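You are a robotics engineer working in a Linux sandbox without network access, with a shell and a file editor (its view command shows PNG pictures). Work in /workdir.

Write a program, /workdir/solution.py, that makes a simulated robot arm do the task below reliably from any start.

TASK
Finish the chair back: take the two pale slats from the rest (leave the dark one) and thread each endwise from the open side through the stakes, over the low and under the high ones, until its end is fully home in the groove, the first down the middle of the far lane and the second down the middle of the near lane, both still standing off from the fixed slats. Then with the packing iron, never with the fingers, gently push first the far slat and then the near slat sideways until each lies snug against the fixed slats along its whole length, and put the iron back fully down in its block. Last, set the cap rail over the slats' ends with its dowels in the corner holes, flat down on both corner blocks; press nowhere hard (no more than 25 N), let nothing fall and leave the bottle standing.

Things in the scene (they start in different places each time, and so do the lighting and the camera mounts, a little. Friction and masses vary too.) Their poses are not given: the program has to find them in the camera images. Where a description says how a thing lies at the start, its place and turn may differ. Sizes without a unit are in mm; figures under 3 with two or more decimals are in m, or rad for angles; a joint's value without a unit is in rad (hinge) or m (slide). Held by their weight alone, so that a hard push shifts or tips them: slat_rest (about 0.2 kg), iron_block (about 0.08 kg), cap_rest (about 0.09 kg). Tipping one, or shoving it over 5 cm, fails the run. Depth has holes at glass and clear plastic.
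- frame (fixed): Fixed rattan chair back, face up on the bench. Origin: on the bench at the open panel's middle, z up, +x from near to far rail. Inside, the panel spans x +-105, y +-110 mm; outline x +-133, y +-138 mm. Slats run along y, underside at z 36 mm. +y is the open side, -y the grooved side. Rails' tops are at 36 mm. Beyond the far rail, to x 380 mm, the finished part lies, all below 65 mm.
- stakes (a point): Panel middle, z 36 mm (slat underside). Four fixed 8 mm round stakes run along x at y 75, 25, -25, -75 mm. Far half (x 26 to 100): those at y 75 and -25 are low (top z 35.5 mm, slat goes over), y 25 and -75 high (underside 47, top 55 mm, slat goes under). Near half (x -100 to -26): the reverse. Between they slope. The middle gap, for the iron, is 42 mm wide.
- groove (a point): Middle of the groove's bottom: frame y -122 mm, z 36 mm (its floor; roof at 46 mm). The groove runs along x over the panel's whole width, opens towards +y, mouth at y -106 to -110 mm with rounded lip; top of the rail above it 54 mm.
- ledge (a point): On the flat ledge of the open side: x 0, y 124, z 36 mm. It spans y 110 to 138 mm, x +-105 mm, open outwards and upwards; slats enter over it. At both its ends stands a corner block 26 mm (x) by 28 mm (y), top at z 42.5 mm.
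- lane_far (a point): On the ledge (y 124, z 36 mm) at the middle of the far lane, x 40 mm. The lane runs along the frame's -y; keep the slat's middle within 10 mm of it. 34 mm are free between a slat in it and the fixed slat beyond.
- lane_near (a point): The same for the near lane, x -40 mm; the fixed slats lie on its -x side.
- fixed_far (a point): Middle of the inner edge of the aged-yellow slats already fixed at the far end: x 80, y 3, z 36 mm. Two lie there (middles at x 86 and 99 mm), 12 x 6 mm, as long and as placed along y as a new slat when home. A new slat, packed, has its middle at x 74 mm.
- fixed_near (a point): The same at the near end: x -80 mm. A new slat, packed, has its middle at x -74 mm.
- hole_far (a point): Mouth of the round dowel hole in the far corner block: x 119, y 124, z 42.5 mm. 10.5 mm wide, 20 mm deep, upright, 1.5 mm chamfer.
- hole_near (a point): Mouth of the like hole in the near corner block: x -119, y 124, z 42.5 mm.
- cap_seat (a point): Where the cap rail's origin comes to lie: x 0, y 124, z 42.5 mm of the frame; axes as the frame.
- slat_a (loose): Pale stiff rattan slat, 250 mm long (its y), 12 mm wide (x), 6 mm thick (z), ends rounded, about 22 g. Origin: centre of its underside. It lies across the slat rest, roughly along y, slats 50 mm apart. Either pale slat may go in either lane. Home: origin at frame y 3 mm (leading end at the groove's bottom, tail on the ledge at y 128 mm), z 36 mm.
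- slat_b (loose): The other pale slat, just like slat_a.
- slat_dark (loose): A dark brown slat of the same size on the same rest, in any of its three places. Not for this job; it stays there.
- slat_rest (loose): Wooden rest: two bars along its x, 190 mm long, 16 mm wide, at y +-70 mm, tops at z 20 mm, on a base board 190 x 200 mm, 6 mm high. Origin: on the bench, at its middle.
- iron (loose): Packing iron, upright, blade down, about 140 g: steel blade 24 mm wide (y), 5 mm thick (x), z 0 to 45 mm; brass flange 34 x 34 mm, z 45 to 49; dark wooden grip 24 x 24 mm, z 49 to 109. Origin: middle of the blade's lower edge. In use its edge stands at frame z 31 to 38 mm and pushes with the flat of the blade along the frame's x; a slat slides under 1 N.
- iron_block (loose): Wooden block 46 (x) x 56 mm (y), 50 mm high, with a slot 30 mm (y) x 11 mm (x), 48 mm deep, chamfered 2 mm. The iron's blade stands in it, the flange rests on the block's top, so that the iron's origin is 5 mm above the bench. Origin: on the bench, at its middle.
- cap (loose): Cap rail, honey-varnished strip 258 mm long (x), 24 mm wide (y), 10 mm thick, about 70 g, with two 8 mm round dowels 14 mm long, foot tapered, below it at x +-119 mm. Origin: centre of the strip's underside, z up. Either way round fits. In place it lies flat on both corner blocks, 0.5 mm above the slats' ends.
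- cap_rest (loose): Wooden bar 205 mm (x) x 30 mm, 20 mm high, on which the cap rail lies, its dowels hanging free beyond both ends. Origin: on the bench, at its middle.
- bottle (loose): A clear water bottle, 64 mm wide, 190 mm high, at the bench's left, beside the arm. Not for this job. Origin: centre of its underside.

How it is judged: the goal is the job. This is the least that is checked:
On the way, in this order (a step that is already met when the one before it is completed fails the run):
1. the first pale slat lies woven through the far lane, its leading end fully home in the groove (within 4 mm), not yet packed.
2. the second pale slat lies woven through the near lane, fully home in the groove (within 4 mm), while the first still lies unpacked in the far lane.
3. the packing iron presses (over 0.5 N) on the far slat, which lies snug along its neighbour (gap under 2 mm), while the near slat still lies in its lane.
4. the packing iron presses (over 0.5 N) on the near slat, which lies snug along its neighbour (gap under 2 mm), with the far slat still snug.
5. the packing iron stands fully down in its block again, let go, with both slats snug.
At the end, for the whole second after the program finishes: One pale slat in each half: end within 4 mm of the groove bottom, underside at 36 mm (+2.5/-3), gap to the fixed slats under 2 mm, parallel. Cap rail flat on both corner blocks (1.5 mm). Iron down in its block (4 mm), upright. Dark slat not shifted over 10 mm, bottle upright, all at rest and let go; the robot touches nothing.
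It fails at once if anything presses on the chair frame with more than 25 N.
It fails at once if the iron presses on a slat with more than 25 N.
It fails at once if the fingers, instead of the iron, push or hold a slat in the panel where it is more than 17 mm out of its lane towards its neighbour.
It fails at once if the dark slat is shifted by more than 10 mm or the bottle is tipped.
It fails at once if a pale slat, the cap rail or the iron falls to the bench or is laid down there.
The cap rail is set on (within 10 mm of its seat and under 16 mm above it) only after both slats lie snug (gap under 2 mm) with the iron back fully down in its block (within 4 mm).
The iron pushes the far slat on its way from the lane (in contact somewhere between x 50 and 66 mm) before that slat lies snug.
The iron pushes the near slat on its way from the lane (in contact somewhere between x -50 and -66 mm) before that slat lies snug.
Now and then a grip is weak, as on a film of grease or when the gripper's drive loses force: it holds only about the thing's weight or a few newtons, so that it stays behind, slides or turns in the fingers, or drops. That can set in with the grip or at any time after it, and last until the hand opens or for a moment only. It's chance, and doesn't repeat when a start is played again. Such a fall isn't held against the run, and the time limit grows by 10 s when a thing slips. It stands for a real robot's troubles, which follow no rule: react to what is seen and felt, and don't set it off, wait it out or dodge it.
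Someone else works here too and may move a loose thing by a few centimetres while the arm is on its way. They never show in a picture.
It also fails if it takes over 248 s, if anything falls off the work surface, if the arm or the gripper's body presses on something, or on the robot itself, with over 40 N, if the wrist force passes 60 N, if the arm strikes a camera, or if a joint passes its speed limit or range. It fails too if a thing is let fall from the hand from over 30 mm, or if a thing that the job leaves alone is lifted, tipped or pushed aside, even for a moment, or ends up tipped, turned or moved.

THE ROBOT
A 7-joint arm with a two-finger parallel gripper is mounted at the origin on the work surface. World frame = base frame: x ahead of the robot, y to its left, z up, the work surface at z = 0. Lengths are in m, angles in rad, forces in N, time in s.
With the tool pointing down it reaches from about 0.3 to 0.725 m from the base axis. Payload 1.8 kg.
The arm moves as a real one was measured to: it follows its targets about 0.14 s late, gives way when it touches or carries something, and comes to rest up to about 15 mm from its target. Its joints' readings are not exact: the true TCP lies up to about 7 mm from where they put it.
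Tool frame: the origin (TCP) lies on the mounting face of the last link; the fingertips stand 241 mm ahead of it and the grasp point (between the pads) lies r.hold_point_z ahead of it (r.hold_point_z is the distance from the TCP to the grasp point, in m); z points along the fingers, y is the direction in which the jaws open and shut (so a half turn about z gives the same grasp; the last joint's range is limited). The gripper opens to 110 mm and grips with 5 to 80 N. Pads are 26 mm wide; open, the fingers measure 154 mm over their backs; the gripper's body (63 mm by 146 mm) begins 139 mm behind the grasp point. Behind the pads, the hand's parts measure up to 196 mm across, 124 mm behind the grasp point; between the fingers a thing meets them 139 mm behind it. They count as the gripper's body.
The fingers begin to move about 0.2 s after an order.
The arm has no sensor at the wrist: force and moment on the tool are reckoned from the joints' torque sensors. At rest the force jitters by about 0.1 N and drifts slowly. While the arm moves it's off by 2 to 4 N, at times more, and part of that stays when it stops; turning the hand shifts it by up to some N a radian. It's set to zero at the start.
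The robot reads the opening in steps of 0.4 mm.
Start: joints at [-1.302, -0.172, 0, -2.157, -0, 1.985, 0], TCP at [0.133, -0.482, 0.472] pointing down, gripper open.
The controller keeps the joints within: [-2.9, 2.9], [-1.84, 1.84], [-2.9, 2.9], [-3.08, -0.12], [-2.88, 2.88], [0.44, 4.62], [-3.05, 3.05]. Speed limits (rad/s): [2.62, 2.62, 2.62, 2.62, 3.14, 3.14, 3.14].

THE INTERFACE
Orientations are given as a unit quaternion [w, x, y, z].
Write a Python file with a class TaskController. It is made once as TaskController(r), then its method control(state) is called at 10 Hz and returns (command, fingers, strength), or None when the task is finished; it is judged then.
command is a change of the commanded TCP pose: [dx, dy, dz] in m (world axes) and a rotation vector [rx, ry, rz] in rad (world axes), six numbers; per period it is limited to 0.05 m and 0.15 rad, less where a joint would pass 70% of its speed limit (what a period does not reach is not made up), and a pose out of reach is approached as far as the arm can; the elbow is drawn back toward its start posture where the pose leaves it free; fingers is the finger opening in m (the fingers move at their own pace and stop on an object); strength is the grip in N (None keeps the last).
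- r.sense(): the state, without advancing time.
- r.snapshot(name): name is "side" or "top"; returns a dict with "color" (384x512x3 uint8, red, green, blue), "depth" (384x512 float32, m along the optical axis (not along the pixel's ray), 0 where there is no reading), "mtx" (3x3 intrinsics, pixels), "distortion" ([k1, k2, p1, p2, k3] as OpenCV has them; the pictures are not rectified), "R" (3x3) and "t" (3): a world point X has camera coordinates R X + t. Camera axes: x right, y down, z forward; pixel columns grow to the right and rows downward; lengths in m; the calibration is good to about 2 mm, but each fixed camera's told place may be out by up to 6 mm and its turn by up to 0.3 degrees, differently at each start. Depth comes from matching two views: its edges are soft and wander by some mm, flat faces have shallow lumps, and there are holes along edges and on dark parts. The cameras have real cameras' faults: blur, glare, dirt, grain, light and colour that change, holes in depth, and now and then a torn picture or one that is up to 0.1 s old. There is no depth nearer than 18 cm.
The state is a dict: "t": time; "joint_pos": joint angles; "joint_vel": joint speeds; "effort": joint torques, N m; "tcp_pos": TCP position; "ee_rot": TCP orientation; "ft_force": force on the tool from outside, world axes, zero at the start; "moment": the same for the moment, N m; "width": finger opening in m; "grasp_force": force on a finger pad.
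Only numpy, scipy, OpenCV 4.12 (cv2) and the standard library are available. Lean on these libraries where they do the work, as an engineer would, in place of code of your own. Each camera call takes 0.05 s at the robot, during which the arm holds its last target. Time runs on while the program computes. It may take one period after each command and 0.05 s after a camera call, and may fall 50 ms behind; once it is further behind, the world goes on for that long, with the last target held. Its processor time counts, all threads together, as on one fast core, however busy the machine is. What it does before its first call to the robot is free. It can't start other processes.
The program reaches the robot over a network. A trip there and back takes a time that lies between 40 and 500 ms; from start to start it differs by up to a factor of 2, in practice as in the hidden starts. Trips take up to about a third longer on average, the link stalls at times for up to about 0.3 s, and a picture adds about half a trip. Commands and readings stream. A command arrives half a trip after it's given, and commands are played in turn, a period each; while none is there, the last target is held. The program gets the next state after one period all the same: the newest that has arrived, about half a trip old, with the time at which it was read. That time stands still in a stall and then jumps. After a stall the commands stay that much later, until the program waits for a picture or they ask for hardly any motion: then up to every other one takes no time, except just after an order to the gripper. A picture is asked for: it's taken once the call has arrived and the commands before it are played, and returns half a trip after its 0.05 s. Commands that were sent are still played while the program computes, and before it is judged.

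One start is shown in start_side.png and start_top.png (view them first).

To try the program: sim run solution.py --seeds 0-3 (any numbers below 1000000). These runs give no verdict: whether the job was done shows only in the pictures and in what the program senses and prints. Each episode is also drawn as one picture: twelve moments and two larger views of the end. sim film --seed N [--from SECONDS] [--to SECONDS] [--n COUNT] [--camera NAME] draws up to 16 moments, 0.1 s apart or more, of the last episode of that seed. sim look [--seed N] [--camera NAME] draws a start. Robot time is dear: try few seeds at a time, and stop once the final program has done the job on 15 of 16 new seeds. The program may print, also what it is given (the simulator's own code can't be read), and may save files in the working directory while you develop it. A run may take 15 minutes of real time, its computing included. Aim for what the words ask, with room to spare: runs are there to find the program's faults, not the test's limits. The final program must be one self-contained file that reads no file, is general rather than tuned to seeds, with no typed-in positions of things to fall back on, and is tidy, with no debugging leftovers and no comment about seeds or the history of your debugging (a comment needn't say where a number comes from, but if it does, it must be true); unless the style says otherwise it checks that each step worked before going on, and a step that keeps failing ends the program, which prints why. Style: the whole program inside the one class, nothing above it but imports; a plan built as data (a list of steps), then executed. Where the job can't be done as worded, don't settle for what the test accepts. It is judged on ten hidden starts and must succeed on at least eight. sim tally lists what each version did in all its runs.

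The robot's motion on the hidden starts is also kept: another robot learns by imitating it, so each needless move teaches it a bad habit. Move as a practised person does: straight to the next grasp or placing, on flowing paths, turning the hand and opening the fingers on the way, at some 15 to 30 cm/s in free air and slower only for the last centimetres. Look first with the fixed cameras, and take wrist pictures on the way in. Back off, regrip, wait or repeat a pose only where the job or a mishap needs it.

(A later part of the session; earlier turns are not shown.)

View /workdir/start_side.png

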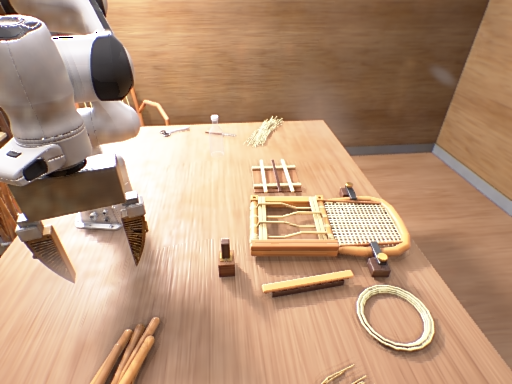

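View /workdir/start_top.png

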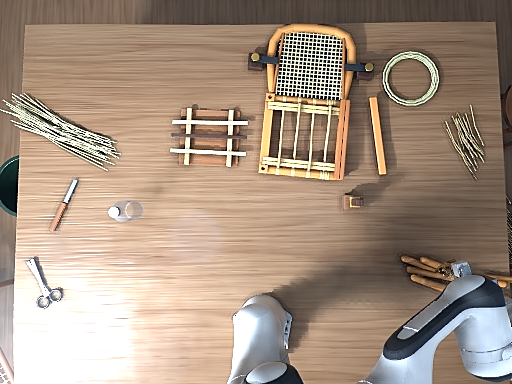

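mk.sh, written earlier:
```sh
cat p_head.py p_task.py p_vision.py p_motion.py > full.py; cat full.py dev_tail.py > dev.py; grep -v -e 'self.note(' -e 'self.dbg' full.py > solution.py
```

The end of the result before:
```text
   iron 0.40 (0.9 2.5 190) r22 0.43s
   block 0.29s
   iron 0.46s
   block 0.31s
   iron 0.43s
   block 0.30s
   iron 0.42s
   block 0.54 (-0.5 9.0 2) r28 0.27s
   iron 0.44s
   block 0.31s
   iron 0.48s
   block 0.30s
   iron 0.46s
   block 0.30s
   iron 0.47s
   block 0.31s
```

```bash
cd /workdir && sh mk.sh && echo "{2678:('iron',0,99,.03),13408:('iron',3.6,99,0),28616:('cap',0,99,.03),10683:('cap',1.8,99,0),6912:('cap',4.1,.5,.03)}" > cases.txt && cat dev.py slip_tail.py > slip.py && sim run slip.py --seeds 0-4 > l2.txt; grep -v "droop\| rest \|touch\|grasp far\|grasp near" l2.txt | cut -c1-200
```

```text
seed 0: ran (66.08 s, 1.42 s of it while the program computed)
  peaks (forces smoothed over 0.04 s; joint_speed as a share of its limit): {'wrist_N': 9.92, 'joint_speed': 0.27}
  printed:
     15.0 home True [40.   2.3 37.8 -5.6  0.3  3.6]
     26.7 home True [-39.8   2.5  38.3  -5.2  -1.    4.2]
     31.0    again iron 0.569 0.562 [ 0.2  0.8 -0.  -0.  -0.  -7.5]
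     31.0    top iron 256 0.103
     32.8 grasp iron 0.0222 42.1
    33.0 s, pack the far slat: the grip gave
     34.2   probe 0 0 [ 0.9 -0.3 -9.1 -0.6 -1.8 -0. ]
     36.5    again iron 0.554 0.554 [  0.4   1.3  -0.   -0.   -0.  -32.5]
     36.5    top iron 244 0.105
     38.3 grasp iron 0.0222 42.1
     43.5 packed True [66.6  0.1 33.   0.3 22.  -0.1]
     46.2 packed True [-65.8   0.1  34.4  -1.  -24.9  -0. ]
     49.7    again block 0.606 0.599 [-0.5  0.5  0.   0.   0.  16.2]
     51.6   probe 0 0 [ 0.   0.   4.8 -0.   0.2  0. ]
     56.0    again cap 0.524 0.52 [ 0.1 -0.7  0.  -0.   0.  -7.5]
     56.0    top cap 561 0.00953
     57.6 grasp cap 0.0215 35
     62.5   probe 0 0 [ -0.1 123.4  42.   -0.9   0.4  -1.2]
     64.6    seated 0.52 0.389
     64.6    top cap 352 0.00977
    The chair back is finished.
    d/r_2678.pkl
seed 1: ran (75.15 s, 1.52 s of it while the program computed)
  peaks (forces smoothed over 0.04 s; joint_speed as a share of its limit): {'wrist_N': 7.6, 'joint_speed': 0.34}
  printed:
     15.5 home True [39.6  3.1 37.5 -1.6  3.3  3.5]
     27.6 home True [-40.1   3.3  38.2  -6.7  -0.2   0.2]
     31.5    again iron 0.472 0.472 [-0.   0.2 -0.  -0.   0.  67.5]
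     31.5    top iron 292 0.104
     33.3 grasp iron 0.0222 40
    37.1 s, pack the far slat: the grip gave
     41.0    again block 0.534 0.527 [ 1.2 -1.3  0.  -0.   0.  16.2]
     41.0    held iron 0.442 0.441 [ 0.  -0.   0.6  0.   0.   0. ]
     43.4   probe 0 0 [ 0.3 -0.2  4.9 -0.3 -0.3  0.1]
     45.5    again iron 0.504 0.492 [ -0.1  -0.8   0.    0.   -0.  -16.2]
     45.5    top iron 296 0.105
     47.3 grasp iron 0.0222 40
     52.8 packed True [65.6  0.2 32.9  1.4 24.1 -0.7]
     55.3 packed True [-66.7  -0.1  34.1  -2.2 -17.2  -0.7]
     59.0    again block 0.502 0.505 [ 1.  -1.9  0.   0.   0.   0. ]
     60.8   probe 0 0 [-0.   0.   4.9  0.2  0.5  0. ]
     65.4    again cap 0.452 0.468 [-0.7 -3.9  0.2 -0.  -0.1 27.5]
     65.4    top cap 722 0.00857
     67.0 grasp cap 0.0215 35
     71.8   probe 0 0 [  0.  123.7  41.9  -0.3   0.4  -0.5]
     73.7    seated 0.411 0.355
     73.7    top cap 352 0.00816
    The chair back is finished.
    d/r_13408.pkl
seed 2: ran (67.99 s, 1.57 s of it while the program computed)
  peaks (forces smoothed over 0.04 s; joint_speed as a share of its limit): {'wrist_N': 8.34, 'joint_speed': 0.29}; upsets: ['bottle was moved 19 mm at 5.3 s']
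  printed:
     16.6 home True [40.1  1.7 38.  -4.2 -0.6  4.2]
     29.6 home True [-39.4   1.3  38.6  -3.1  -2.9   3.8]
     33.2    again iron 0.457 0.457 [0. 0. 0. 0. 0. 0.]
     33.2    top iron 184 0.102
     35.1 grasp iron 0.0222 40
     39.8 packed True [65.9  0.2 32.7  0.2 21.3 -0.4]
     42.5 packed True [-66.5  -0.1  34.9  -0.8 -22.3  -0.5]
     45.4    again block 0.604 0.61 [ 0.5 -2.1  0.   0.   0.   0. ]
     47.2   probe 0 0 [-0.2  0.1  4.9  0.5  1.2 -0.7]
     51.6    again cap 0.565 0.571 [-0.4  0.8 -0.1 -0.  -0.1  0. ]
     51.6    top cap 691 0.0106
     53.3 grasp cap 0.0215 35
    53.6 s, set the cap rail: the grip gave
     56.6    again cap 0.481 0.492 [-1.6 -0.3 -0.1 -0.5 -0.1 -7.5]
     56.6    top cap 772 0.0109
     58.3 grasp cap 0.0215 35
     62.8    held cap 0.418 0.428 [  0.   4.   0. -25.   0.  -0.]
     64.3   probe 0 0 [  0.6 123.7  41.7  -0.5  -0.7  -1.2]
     66.5    seated 0.458 0.357
     66.5    top cap 301 0.00847
    The chair back is finished.
    d/r_28616.pkl
seed 3: ran (58.94 s, 1.46 s of it while the program computed)
  peaks (forces smoothed over 0.04 s; joint_speed as a share of its limit): {'wrist_N': 8.8, 'joint_speed': 0.25}; upsets: ['bottle was moved 25 mm at 7.0 s']
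  printed:
     15.1 home True [39.7  1.4 37.5 -1.2  1.2  1.8]
     26.5 home True [-39.8   2.1  38.1  -5.3   0.1   2.9]
     30.1    again iron 0.471 0.473 [-0.2  1.9 -0.   0.   0.   0. ]
     30.1    top iron 246 0.106
     31.9 grasp iron 0.0222 42.4
     37.1 packed True [65.7  0.3 32.9  1.4 28.8 -0.8]
     39.8 packed True [-66.7  -0.3  34.6  -2.5 -25.3  -1.3]
     42.9    again block 0.572 0.585 [ 0.5 -1.8  0.   0.   0.   0. ]
     44.6   probe 0 0 [ 0.1  0.2  4.9  0.6  0.3 -0. ]
     48.8    again cap 0.574 0.555 [-1.8  0.3  0.  -0.   0.  -0. ]
     48.8    top cap 502 0.0113
     50.4 grasp cap 0.0215 35
     53.7    held cap 0.435 0.463 [-0.  6.  0.  0.  0.  0.]
     55.4   probe 0 0 [  0.3 123.8  41.7  -0.9   0.   -0. ]
     57.5    seated 0.4 0.322
     57.5    top cap 220 0.0102
    The chair back is finished.
    d/r_10683.pkl
seed 4: ran (61.44 s, 1.4 s of it while the program computed)
  peaks (forces smoothed over 0.04 s; joint_speed as a share of its limit): {'wrist_N': 8.26, 'joint_speed': 0.31}
  printed:
     15.7 home True [40.2  1.4 38.1 -6.1 -1.1  3.5]
     28.2 home True [-39.3   1.1  38.6  -3.7  -3.7   3.9]
     32.1    again iron 0.446 0.446 [0. 0. 0. 0. 0. 0.]
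     32.1    top iron 247 0.105
     34.0 grasp iron 0.0222 40
     39.3 packed True [66.4 -0.  32.9 -0.4 27.5  0.2]
     41.9 packed True [-66.   -0.1  34.5  -0.2 -21.2  -0.3]
     45.3    again block 0.514 0.515 [  0.7  -1.7   0.    0.    0.  -40. ]
     47.2   probe 0 0 [ 0.3 -0.1  4.7  0.1 -0.2 -0. ]
     51.3    again cap 0.501 0.512 [-2.  -1.7  0.1 -0.   0.   2.5]
     51.3    top cap 662 0.0104
     52.8 grasp cap 0.0215 35
     57.9   probe 0 0 [  0.7 123.3  35.    0.4  -1.1  -1.1]
     60.0    seated 0.442 0.369
     60.0    top cap 342 0.00813
    The chair back is finished.
    d/r_6912.pkl
seed 0 drawn, picture: /workdir/pics/film_66_0.png
seed 1 drawn, picture: /workdir/pics/film_66_1.png
seed 2 drawn, picture: /workdir/pics/film_66_2.png
seed 3 drawn, picture: /workdir/pics/film_66_3.png
seed 4 drawn, picture: /workdir/pics/film_66_4.png
5 run
```

```bash
cd /workdir && sh mk.sh && grep -n "dbg\|note\|open(\|seed\|pickle" solution.py; awk 'length>120{print FNR}' solution.py; python3 - <<'EOF'
import ast,re
s=open('solution.py').read();t=ast.parse(s)
print([type(n).__name__ for n in t.body])
c=t.body[-1]
names=[n.name for n in c.body if isinstance(n,ast.FunctionDef)]+[x.id for n in c.body if isinstance(n,ast.Assign) for x in ast.walk(n.targets[0]) if isinstance(x,ast.Name)]+[a.asname or a.name for n in t.body[:-1] for a in n.names]
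print('unused',[n for n in names if len(re.findall(r'\b'+n+r'\b',s))<2])
for f in c.body:
    if isinstance(f,ast.FunctionDef):
        N=[x for x in ast.walk(f) if isinstance(x,ast.Name)]
        u=({x.id for x in N if isinstance(x.ctx,ast.Store)}|{a.arg for a in f.args.args})-{x.id for x in N if isinstance(x.ctx,ast.Load)}-{'_','self'}
        if u: print(f.name,u)
EOF
md5sum solution.py; sim run solution.py --seeds 2000-2007
```

```text
['ImportFrom', 'Import', 'Import', 'ImportFrom', 'ImportFrom', 'ImportFrom', 'ImportFrom', 'ImportFrom', 'ImportFrom', 'ClassDef']
unused ['__init__', 'control']
0898f15ec0e532a2a6686df9dab33144  solution.py
seed 2000: ran (61.01 s, 1.17 s of it while the program computed)
  peaks (forces smoothed over 0.04 s; joint_speed as a share of its limit): {'wrist_N': 10.57, 'joint_speed': 0.25}; upsets: ['bottle was moved 18 mm at 4.9 s']
  printed:
    The chair back is finished.
seed 2001: ran (67.64 s, 1.52 s of it while the program computed)
  peaks (forces smoothed over 0.04 s; joint_speed as a share of its limit): {'wrist_N': 8.91, 'joint_speed': 0.28}
  printed:
    9.3 s, weave the far slat: the grip gave
    The chair back is finished.
seed 2002: ran (58.18 s, 1.15 s of it while the program computed)
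  peaks (forces smoothed over 0.04 s; joint_speed as a share of its limit): {'wrist_N': 9.46, 'joint_speed': 0.28}
  printed:
    The chair back is finished.
seed 2003: ran (73.47 s, 1.97 s of it while the program computed)
  peaks (forces smoothed over 0.04 s; joint_speed as a share of its limit): {'wrist_N': 11.12, 'joint_speed': 0.33}
  printed:
    9.9 s, weave the far slat: the grip gave
    21.2 s, weave the far slat: the slat is not known to have reached the groove's bottom
    The chair back is finished.
seed 2004: ran (60.15 s, 1.23 s of it while the program computed)
  peaks (forces smoothed over 0.04 s; joint_speed as a share of its limit): {'wrist_N': 10.13, 'joint_speed': 0.28}; upsets: ['bottle was moved 35 mm at 4.5 s']
  printed:
    The chair back is finished.
seed 2005: ran (58.06 s, 1.18 s of it while the program computed)
  peaks (forces smoothed over 0.04 s; joint_speed as a share of its limit): {'wrist_N': 11.19, 'joint_speed': 0.27}; upsets: ['bottle was moved 27 mm at 4.9 s']
  printed:
    The chair back is finished.
seed 2006: ran (63.54 s, 1.31 s of it while the program computed)
  peaks (forces smoothed over 0.04 s; joint_speed as a share of its limit): {'wrist_N': 10.2, 'joint_speed': 0.26}; upsets: ['bottle was moved 24 mm at 4.8 s']
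  printed:
    The chair back is finished.
seed 2007: ran (62.33 s, 1.32 s of it while the program computed)
  peaks (forces smoothed over 0.04 s; joint_speed as a share of its limit): {'wrist_N': 10.23, 'joint_speed': 0.29}; upsets: ['bottle was moved 34 mm at 18.2 s']
  printed:
    The chair back is finished.
seed 2000 drawn, picture: /workdir/pics/film_74_2000.png
seed 2001 drawn, picture: /workdir/pics/film_74_2001.png
seed 2002 drawn, picture: /workdir/pics/film_74_2002.png
seed 2003 drawn, picture: /workdir/pics/film_74_2003.png
seed 2004 drawn, picture: /workdir/pics/film_74_2004.png
seed 2005 drawn, picture: /workdir/pics/film_74_2005.png
seed 2006 drawn, picture: /workdir/pics/film_74_2006.png
seed 2007 drawn, picture: /workdir/pics/film_74_2007.png
8 run
```

```bash
cd /workdir && sim run solution.py --seeds 2008-2015; sim film --seed 2004 --from 4.1 --to 5.1 --n 6 --camera top
```

```text
seed 2008: ran (67.98 s, 1.49 s of it while the program computed)
  peaks (forces smoothed over 0.04 s; joint_speed as a share of its limit): {'wrist_N': 8.51, 'joint_speed': 0.24}
  printed:
    10.4 s, weave the far slat: the grip gave
    The chair back is finished.
seed 2009: ran (59.26 s, 1.08 s of it while the program computed)
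  peaks (forces smoothed over 0.04 s; joint_speed as a share of its limit): {'wrist_N': 11.87, 'joint_speed': 0.25}; upsets: ['bottle was moved 31 mm at 4.6 s']
  printed:
    The chair back is finished.
seed 2010: ran (72.31 s, 1.61 s of it while the program computed)
  peaks (forces smoothed over 0.04 s; joint_speed as a share of its limit): {'wrist_N': 9.0, 'joint_speed': 0.28}
  printed:
    21.9 s, weave the near slat: the grip gave
    The chair back is finished.
seed 2011: ran (62.96 s, 1.25 s of it while the program computed)
  peaks (forces smoothed over 0.04 s; joint_speed as a share of its limit): {'wrist_N': 10.76, 'joint_speed': 0.25}; upsets: ['bottle was moved 30 mm at 22.9 s']
  printed:
    The chair back is finished.
seed 2012: ran (59.68 s, 1.16 s of it while the program computed)
  peaks (forces smoothed over 0.04 s; joint_speed as a share of its limit): {'wrist_N': 7.07, 'joint_speed': 0.27}
  printed:
    The chair back is finished.
seed 2013: ran (70.18 s, 2.12 s of it while the program computed)
  peaks (forces smoothed over 0.04 s; joint_speed as a share of its limit): {'wrist_N': 9.65, 'joint_speed': 0.3}; upsets: ['bottle was moved 24 mm at 5.1 s']
  printed:
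    21.1 s, weave the near slat: the grip gave
    21.4 s, weave the near slat: it slipped out of the fingers
    25.4 s, weave the near slat: the grip gave
    25.8 s, weave the near slat: it slipped out of the fingers
    The chair back is finished.
seed 2014: ran (75.78 s, 1.6 s of it while the program computed)
  peaks (forces smoothed over 0.04 s; joint_speed as a share of its limit): {'wrist_N': 17.44, 'joint_speed': 0.34}; upsets: ['bottle was moved 28 mm at 5.0 s']
  printed:
    15.6 s, weave the far slat: the slat is not known to have reached the groove's bottom
    The chair back is finished.
seed 2015: ran (60.16 s, 1.32 s of it while the program computed)
  peaks (forces smoothed over 0.04 s; joint_speed as a share of its limit): {'wrist_N': 8.22, 'joint_speed': 0.42}; upsets: ['bottle was moved 31 mm at 22.6 s']
  printed:
    The chair back is finished.
seed 2008 drawn, picture: /workdir/pics/film_82_2008.png
seed 2009 drawn, picture: /workdir/pics/film_82_2009.png
seed 2010 drawn, picture: /workdir/pics/film_82_2010.png
seed 2011 drawn, picture: /workdir/pics/film_82_2011.png
seed 2012 drawn, picture: /workdir/pics/film_82_2012.png
seed 2013 drawn, picture: /workdir/pics/film_82_2013.png
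seed 2014 drawn, picture: /workdir/pics/film_82_2014.png
seed 2015 drawn, picture: /workdir/pics/film_82_2015.png
8 run
picture: /workdir/pics/part_1_2004.png
```

```bash
cd /workdir && python3 - <<'EOF'
import cv2,glob,numpy as np
for k in range(2):
    ims=[]
    for s in range(2000+8*k,2008+8*k):
        im=cv2.imread(glob.glob(f'pics/film_*_{s}.png')[0])
        c=cv2.resize(im[790:1110,810:1070],None,fx=1.9,fy=1.9,interpolation=cv2.INTER_CUBIC)
        cv2.putText(c,str(s),(5,25),0,.8,(0,255,255),2);ims.append(c)
    cv2.imwrite(f'end{k}.png',np.vstack([np.hstack(ims[:4]),np.hstack(ims[4:])]))
EOF
sim film --seed 2014 --from 12 --to 26 --n 12 --camera side; sim tally | tail -8
```

View /workdir/pics/part_1_2004.png

View /workdir/end0.png

View /workdir/end1.png

```text
picture: /workdir/pics/part_2_2014.png
version 4, dev.py: 1 runs, on seeds 0; peak wrist force 10 N, highest fall 2 mm, largest shift of a thing to be left alone 324 mm
version 5, dev.py: 4 runs, on seeds 0-3; peak wrist force 11 N, highest fall 1 mm, largest shift of a thing to be left alone 0 mm
version 6, dev.py: 8 runs, on seeds 4-11; peak wrist force 14 N, highest fall 0 mm, largest shift of a thing to be left alone 0 mm
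version 7, dev.py: 8 runs, on seeds 4-11; peak wrist force 11 N, highest fall 0 mm, largest shift of a thing to be left alone 0 mm
version 8, slip.py: 14 runs, on seeds 0-7,12-13; peak wrist force 17 N, highest fall 70 mm, largest shift of a thing to be left alone 389 mm
version 9, dev.py: 8 runs, on seeds 100-107; peak wrist force 12 N, highest fall 0 mm, largest shift of a thing to be left alone 0 mm
version 10, slip.py: 5 runs, on seeds 0-4; peak wrist force 10 N, highest fall 2 mm, largest shift of a thing to be left alone 0 mm
version 11, solution.py as it stands: 16 runs, on seeds 2000-2015; peak wrist force 17 N, highest fall 0 mm, largest shift of a thing to be left alone 0 mm
```

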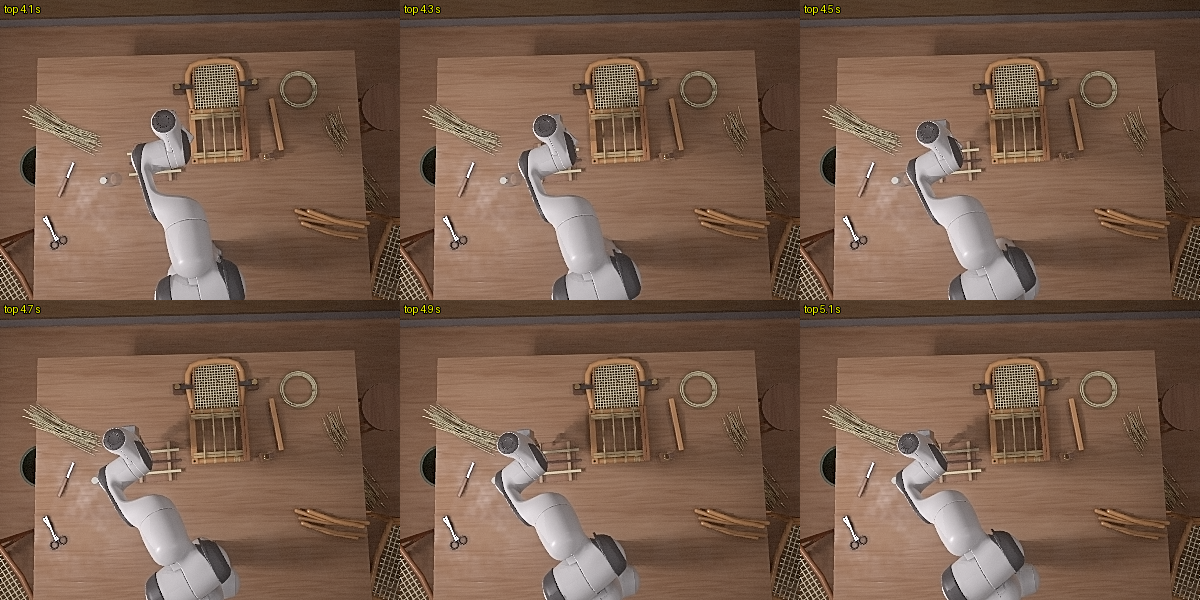

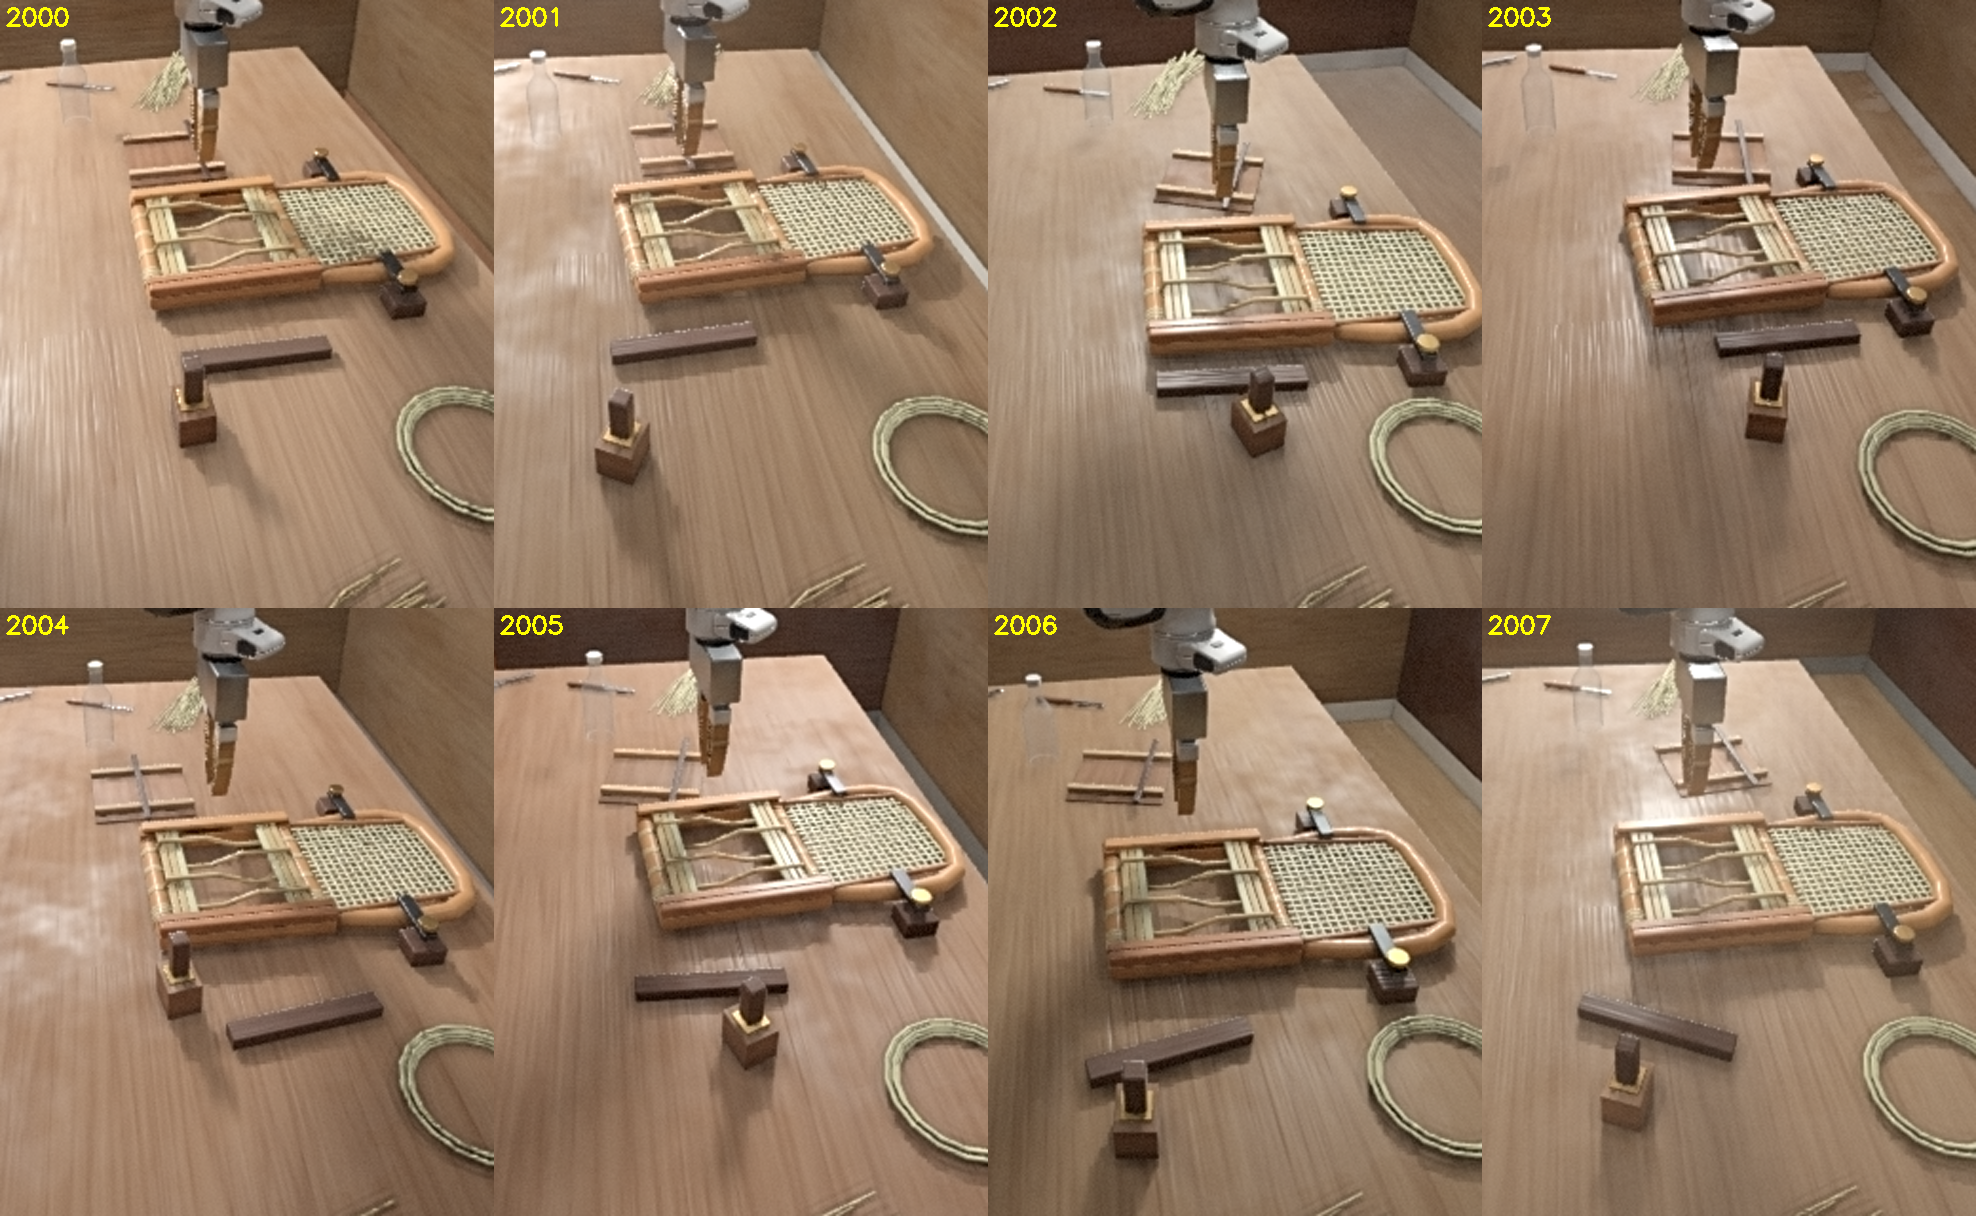

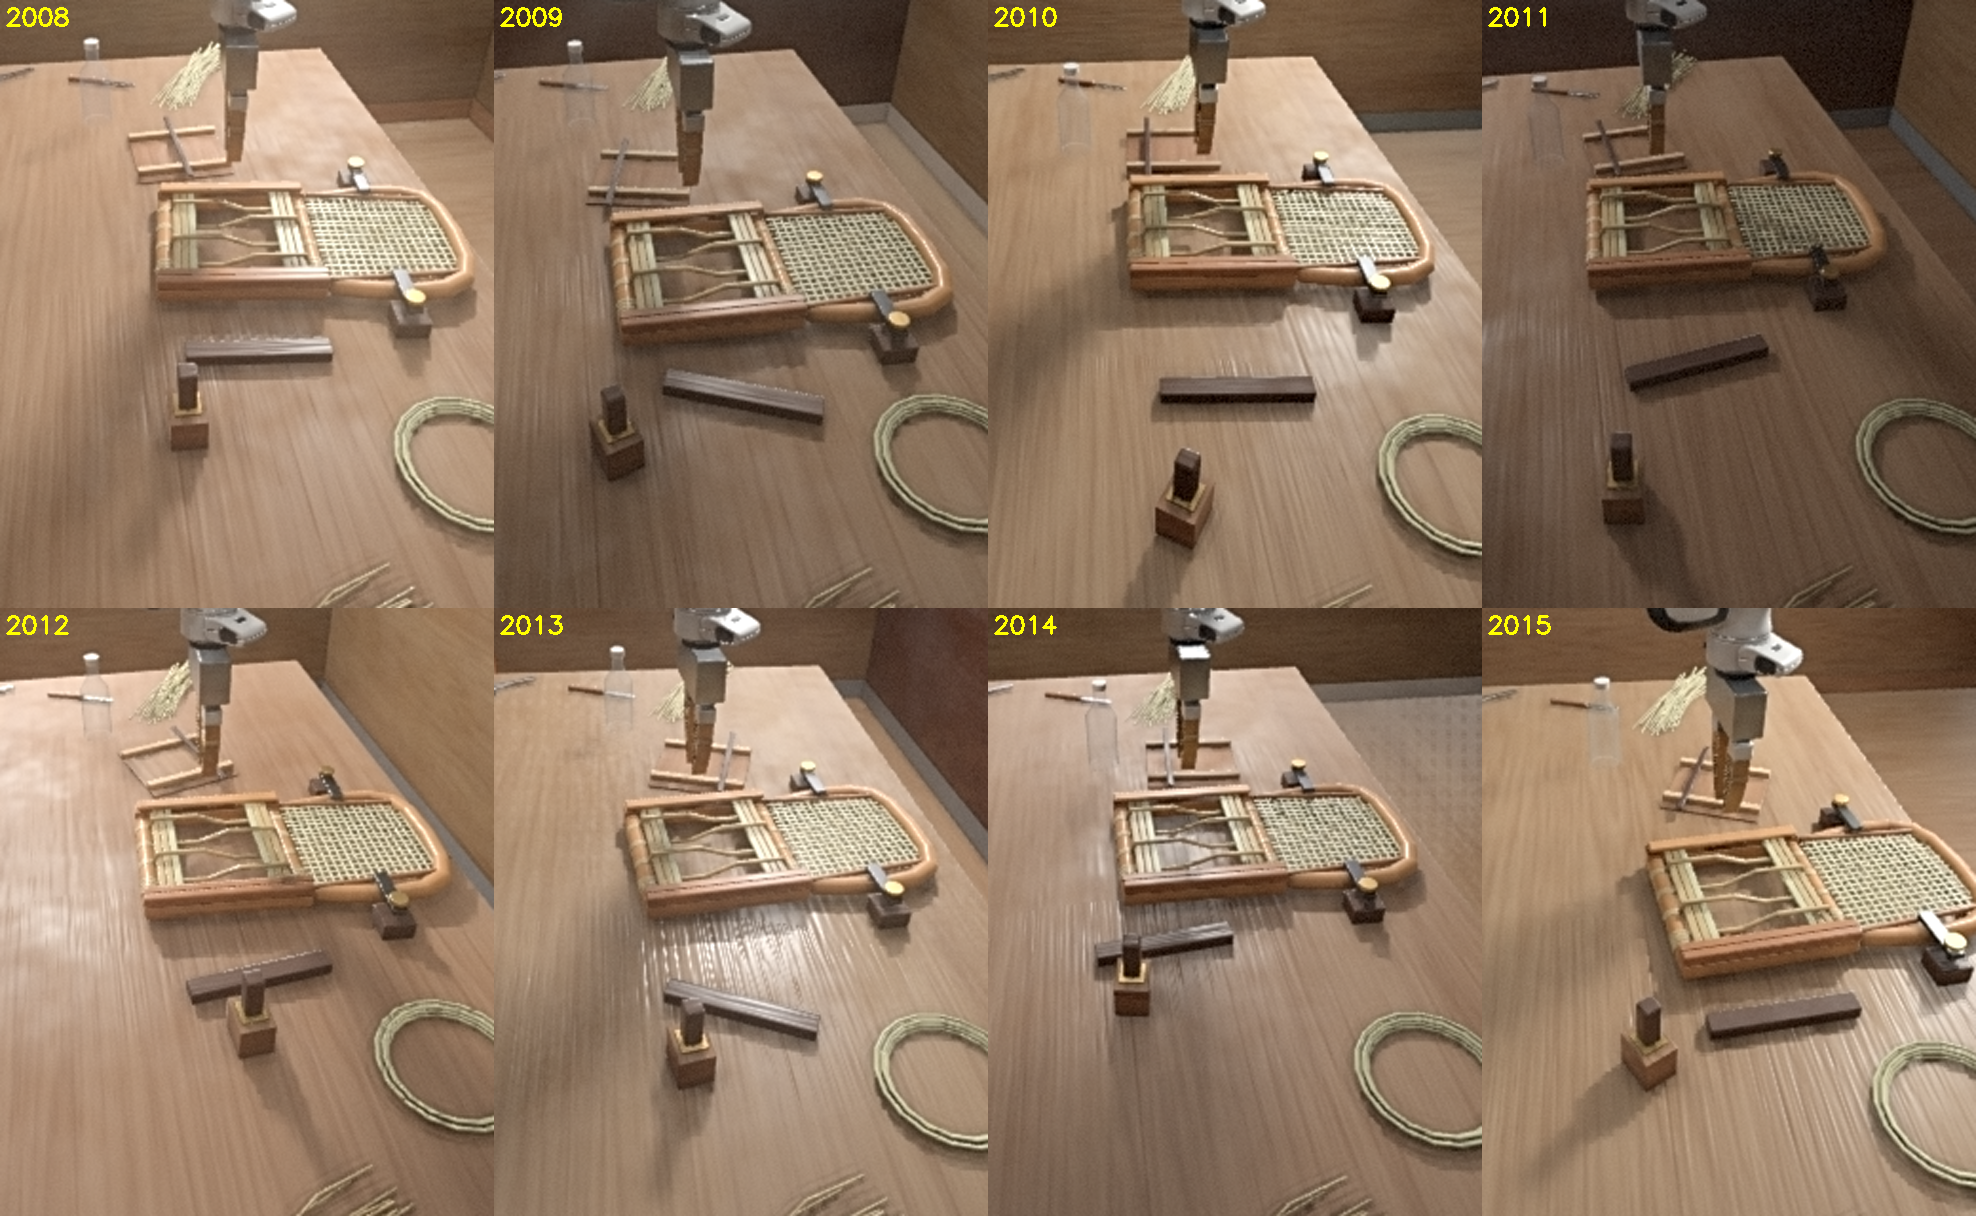

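```bash
cd /workdir && for a in "2003 60" "2014 62" "2002 45"; do set -- $a; sim film --seed $1 --from $2 --to $2.1 --n 1 --camera top; sim film --seed $1 --from $(($2+2)) --to $(($2+2)).1 --n 1 --camera side; done; python3 -c "
import cv2,glob
for f in sorted(glob.glob('pics/part_*_20*.png')):print(f,cv2.imread(f).shape)"
```

View /workdir/pics/part_2_2014.png

```text
picture: /workdir/pics/part_3_2003.png
picture: /workdir/pics/part_4_2003.png
picture: /workdir/pics/part_5_2014.png
picture: /workdir/pics/part_6_2014.png
picture: /workdir/pics/part_7_2002.png
picture: /workdir/pics/part_8_2002.png
pics/part_1_2004.png (600, 1200, 3)
pics/part_2_2014.png (675, 1200, 3)
pics/part_3_2003.png (450, 1200, 3)
pics/part_4_2003.png (450, 1200, 3)
pics/part_5_2014.png (450, 1200, 3)
pics/part_6_2014.png (450, 1200, 3)
pics/part_7_2002.png (450, 1200, 3)
pics/part_8_2002.png (450, 1200, 3)
```

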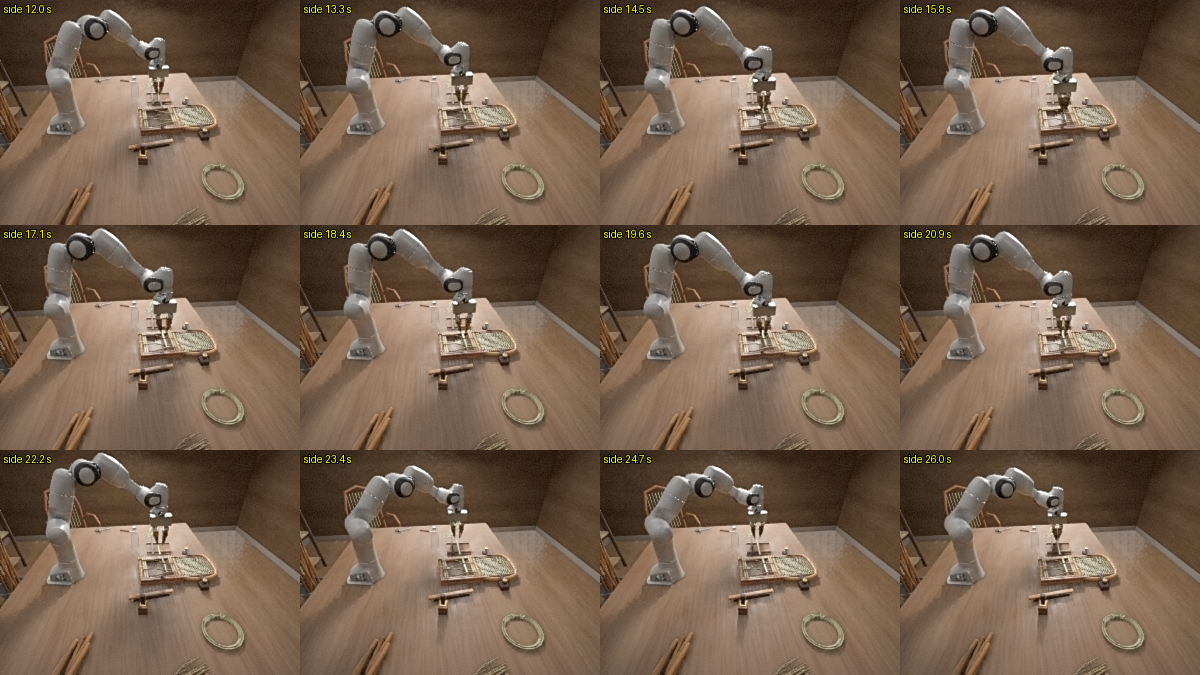

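```bash
cd /workdir && python3 -c "
import cv2,numpy as np
o=[cv2.resize(cv2.imread(f'pics/part_{n}.png')[125:275,255:385],None,fx=5,fy=5,interpolation=cv2.INTER_CUBIC) for n in ('3_2003','5_2014','7_2002')]
cv2.imwrite('a.png',np.hstack(o))"; sim tally | head -5; md5sum solution.py
```

View /workdir/a.png

```text
version 1, grab.py: 4 runs, on seeds 0-3; peak wrist force 0 N, highest fall 0 mm, largest shift of a thing to be left alone 0 mm
version 2, ident.py: 2 runs, on seeds 2-3; peak wrist force 1 N, highest fall 0 mm, largest shift of a thing to be left alone 0 mm
version 3, grab.py: 12 runs, on seeds 4-15; peak wrist force 0 N, highest fall 0 mm, largest shift of a thing to be left alone 0 mm
version 4, dev.py: 1 runs, on seeds 0; peak wrist force 10 N, highest fall 2 mm, largest shift of a thing to be left alone 324 mm
version 5, dev.py: 4 runs, on seeds 0-3; peak wrist force 11 N, highest fall 1 mm, largest shift of a thing to be left alone 0 mm
0898f15ec0e532a2a6686df9dab33144  solution.py
```

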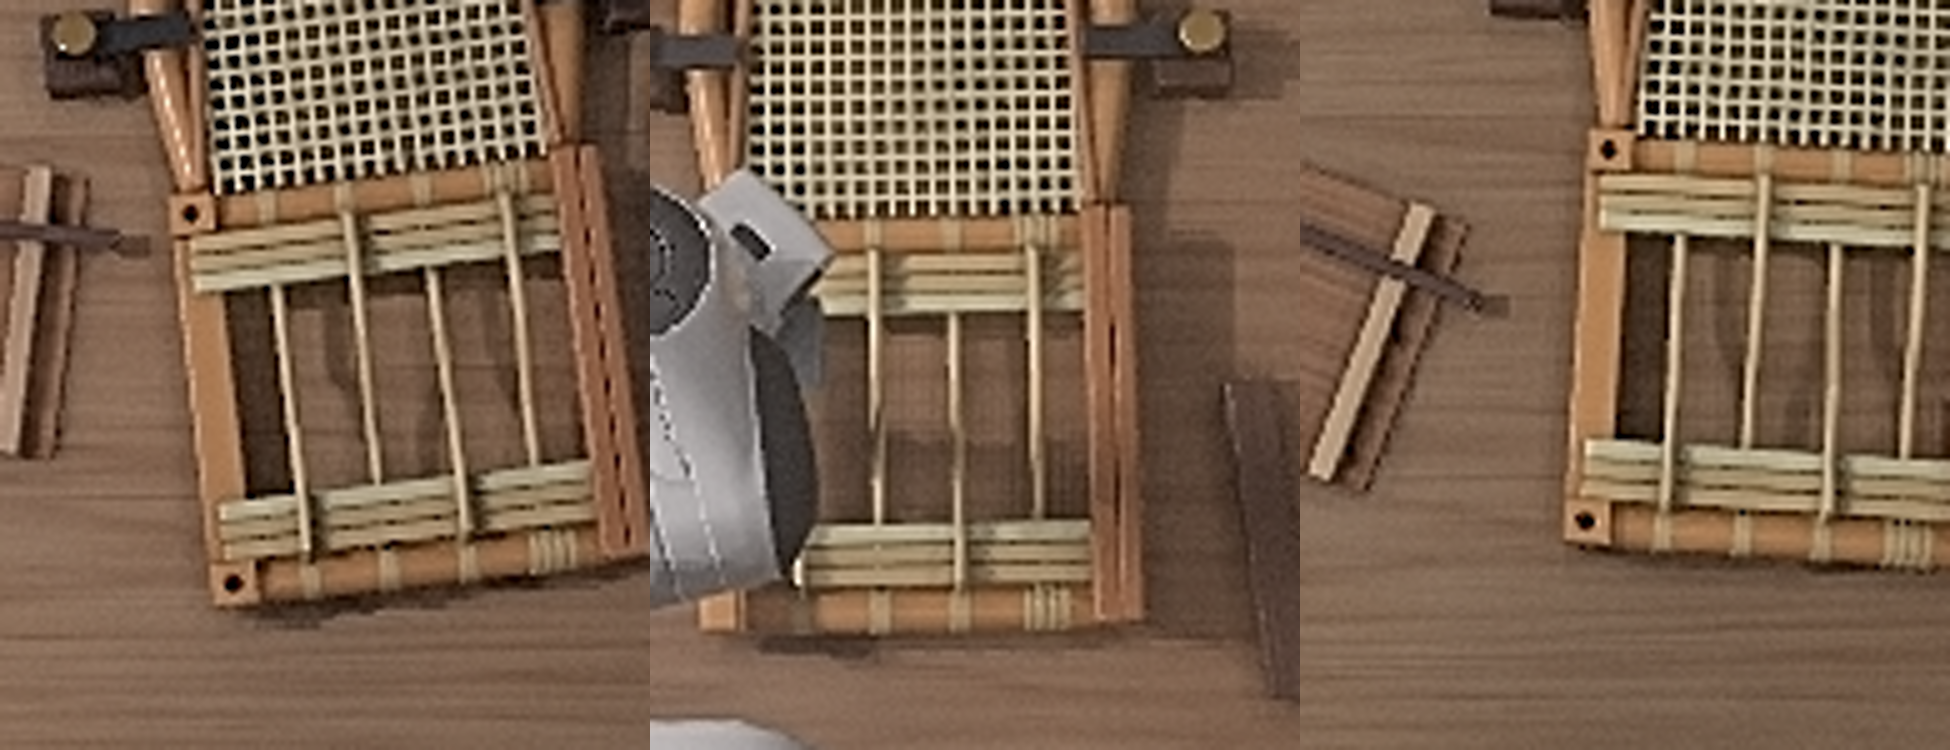

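```bash
cd /workdir && sim film --seed 2014 --from 53 --to 53.1 --n 1 --camera top; sim film --seed 2014 --from 63 --to 75.5 --n 4 --camera side; python3 -c "
import cv2,numpy as np
a=cv2.resize(cv2.imread('pics/part_9_2014.png')[135:285,240:370],None,fx=5,fy=5,interpolation=cv2.INTER_CUBIC)
e=cv2.imread('pics/film_82_2014.png')[850:975,850:1000];e=cv2.resize(e,None,fx=6,fy=6,interpolation=cv2.INTER_CUBIC)
cv2.imwrite('a.png',np.hstack([a,e]))"
```

View /workdir/a.png

View /workdir/pics/part_10_2014.png

```text
picture: /workdir/pics/part_9_2014.png
picture: /workdir/pics/part_10_2014.png
```

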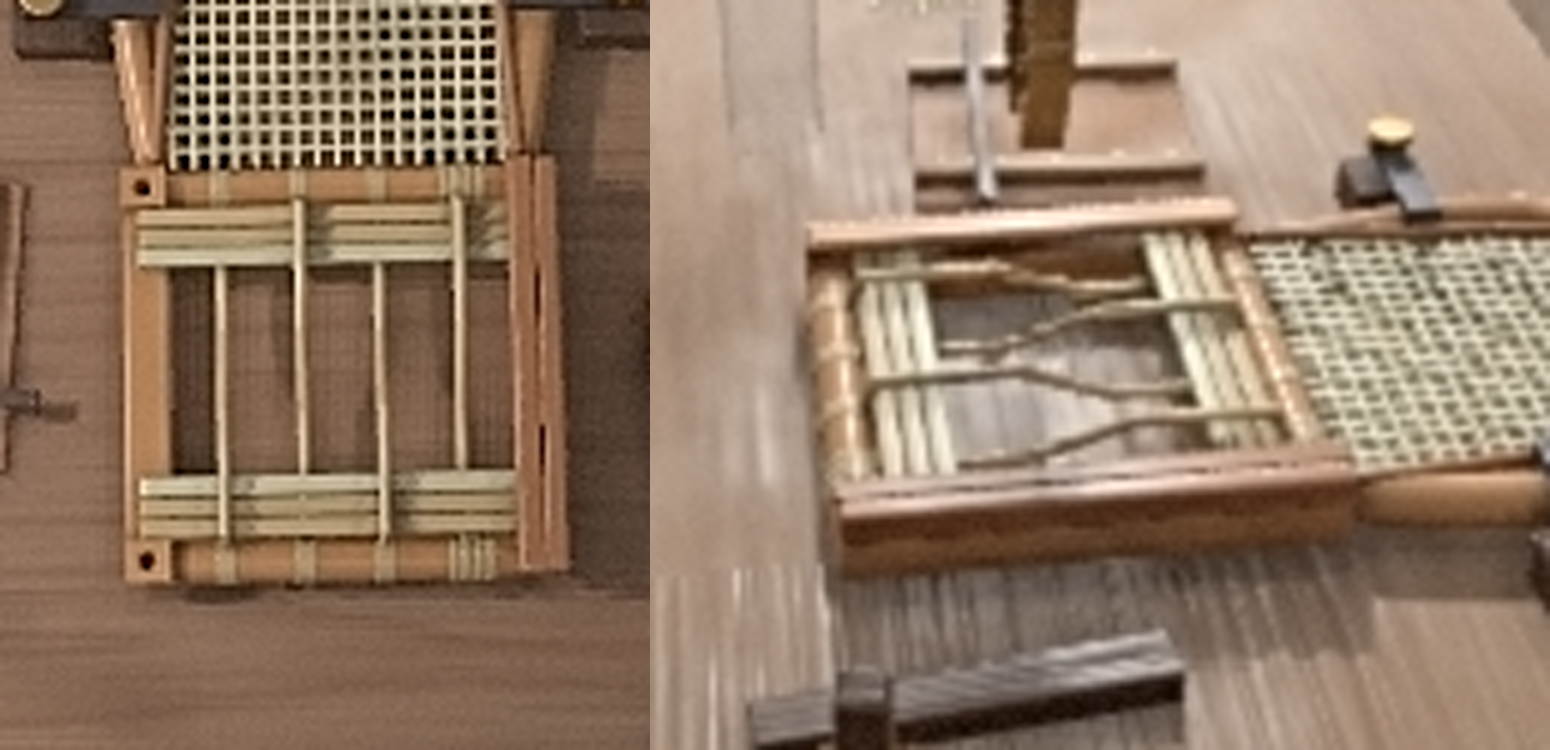

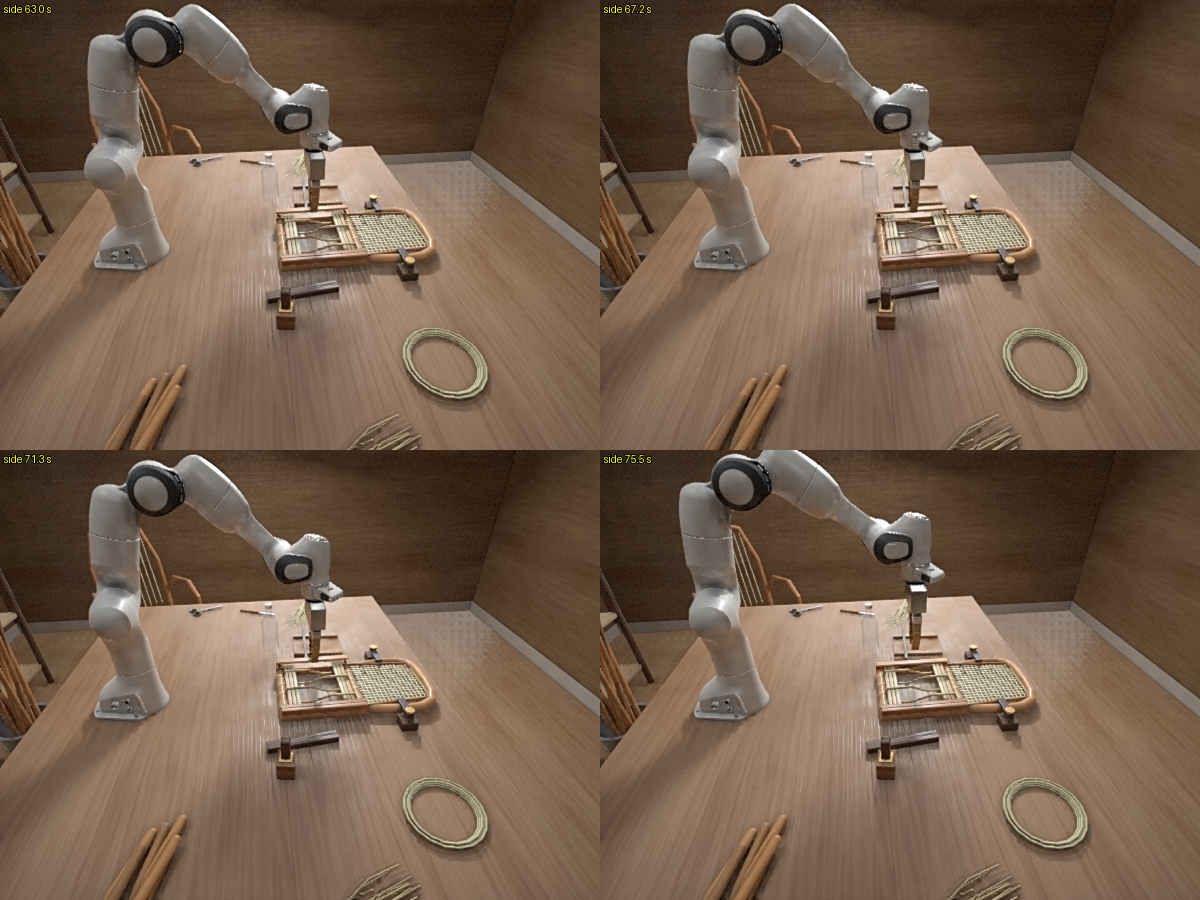

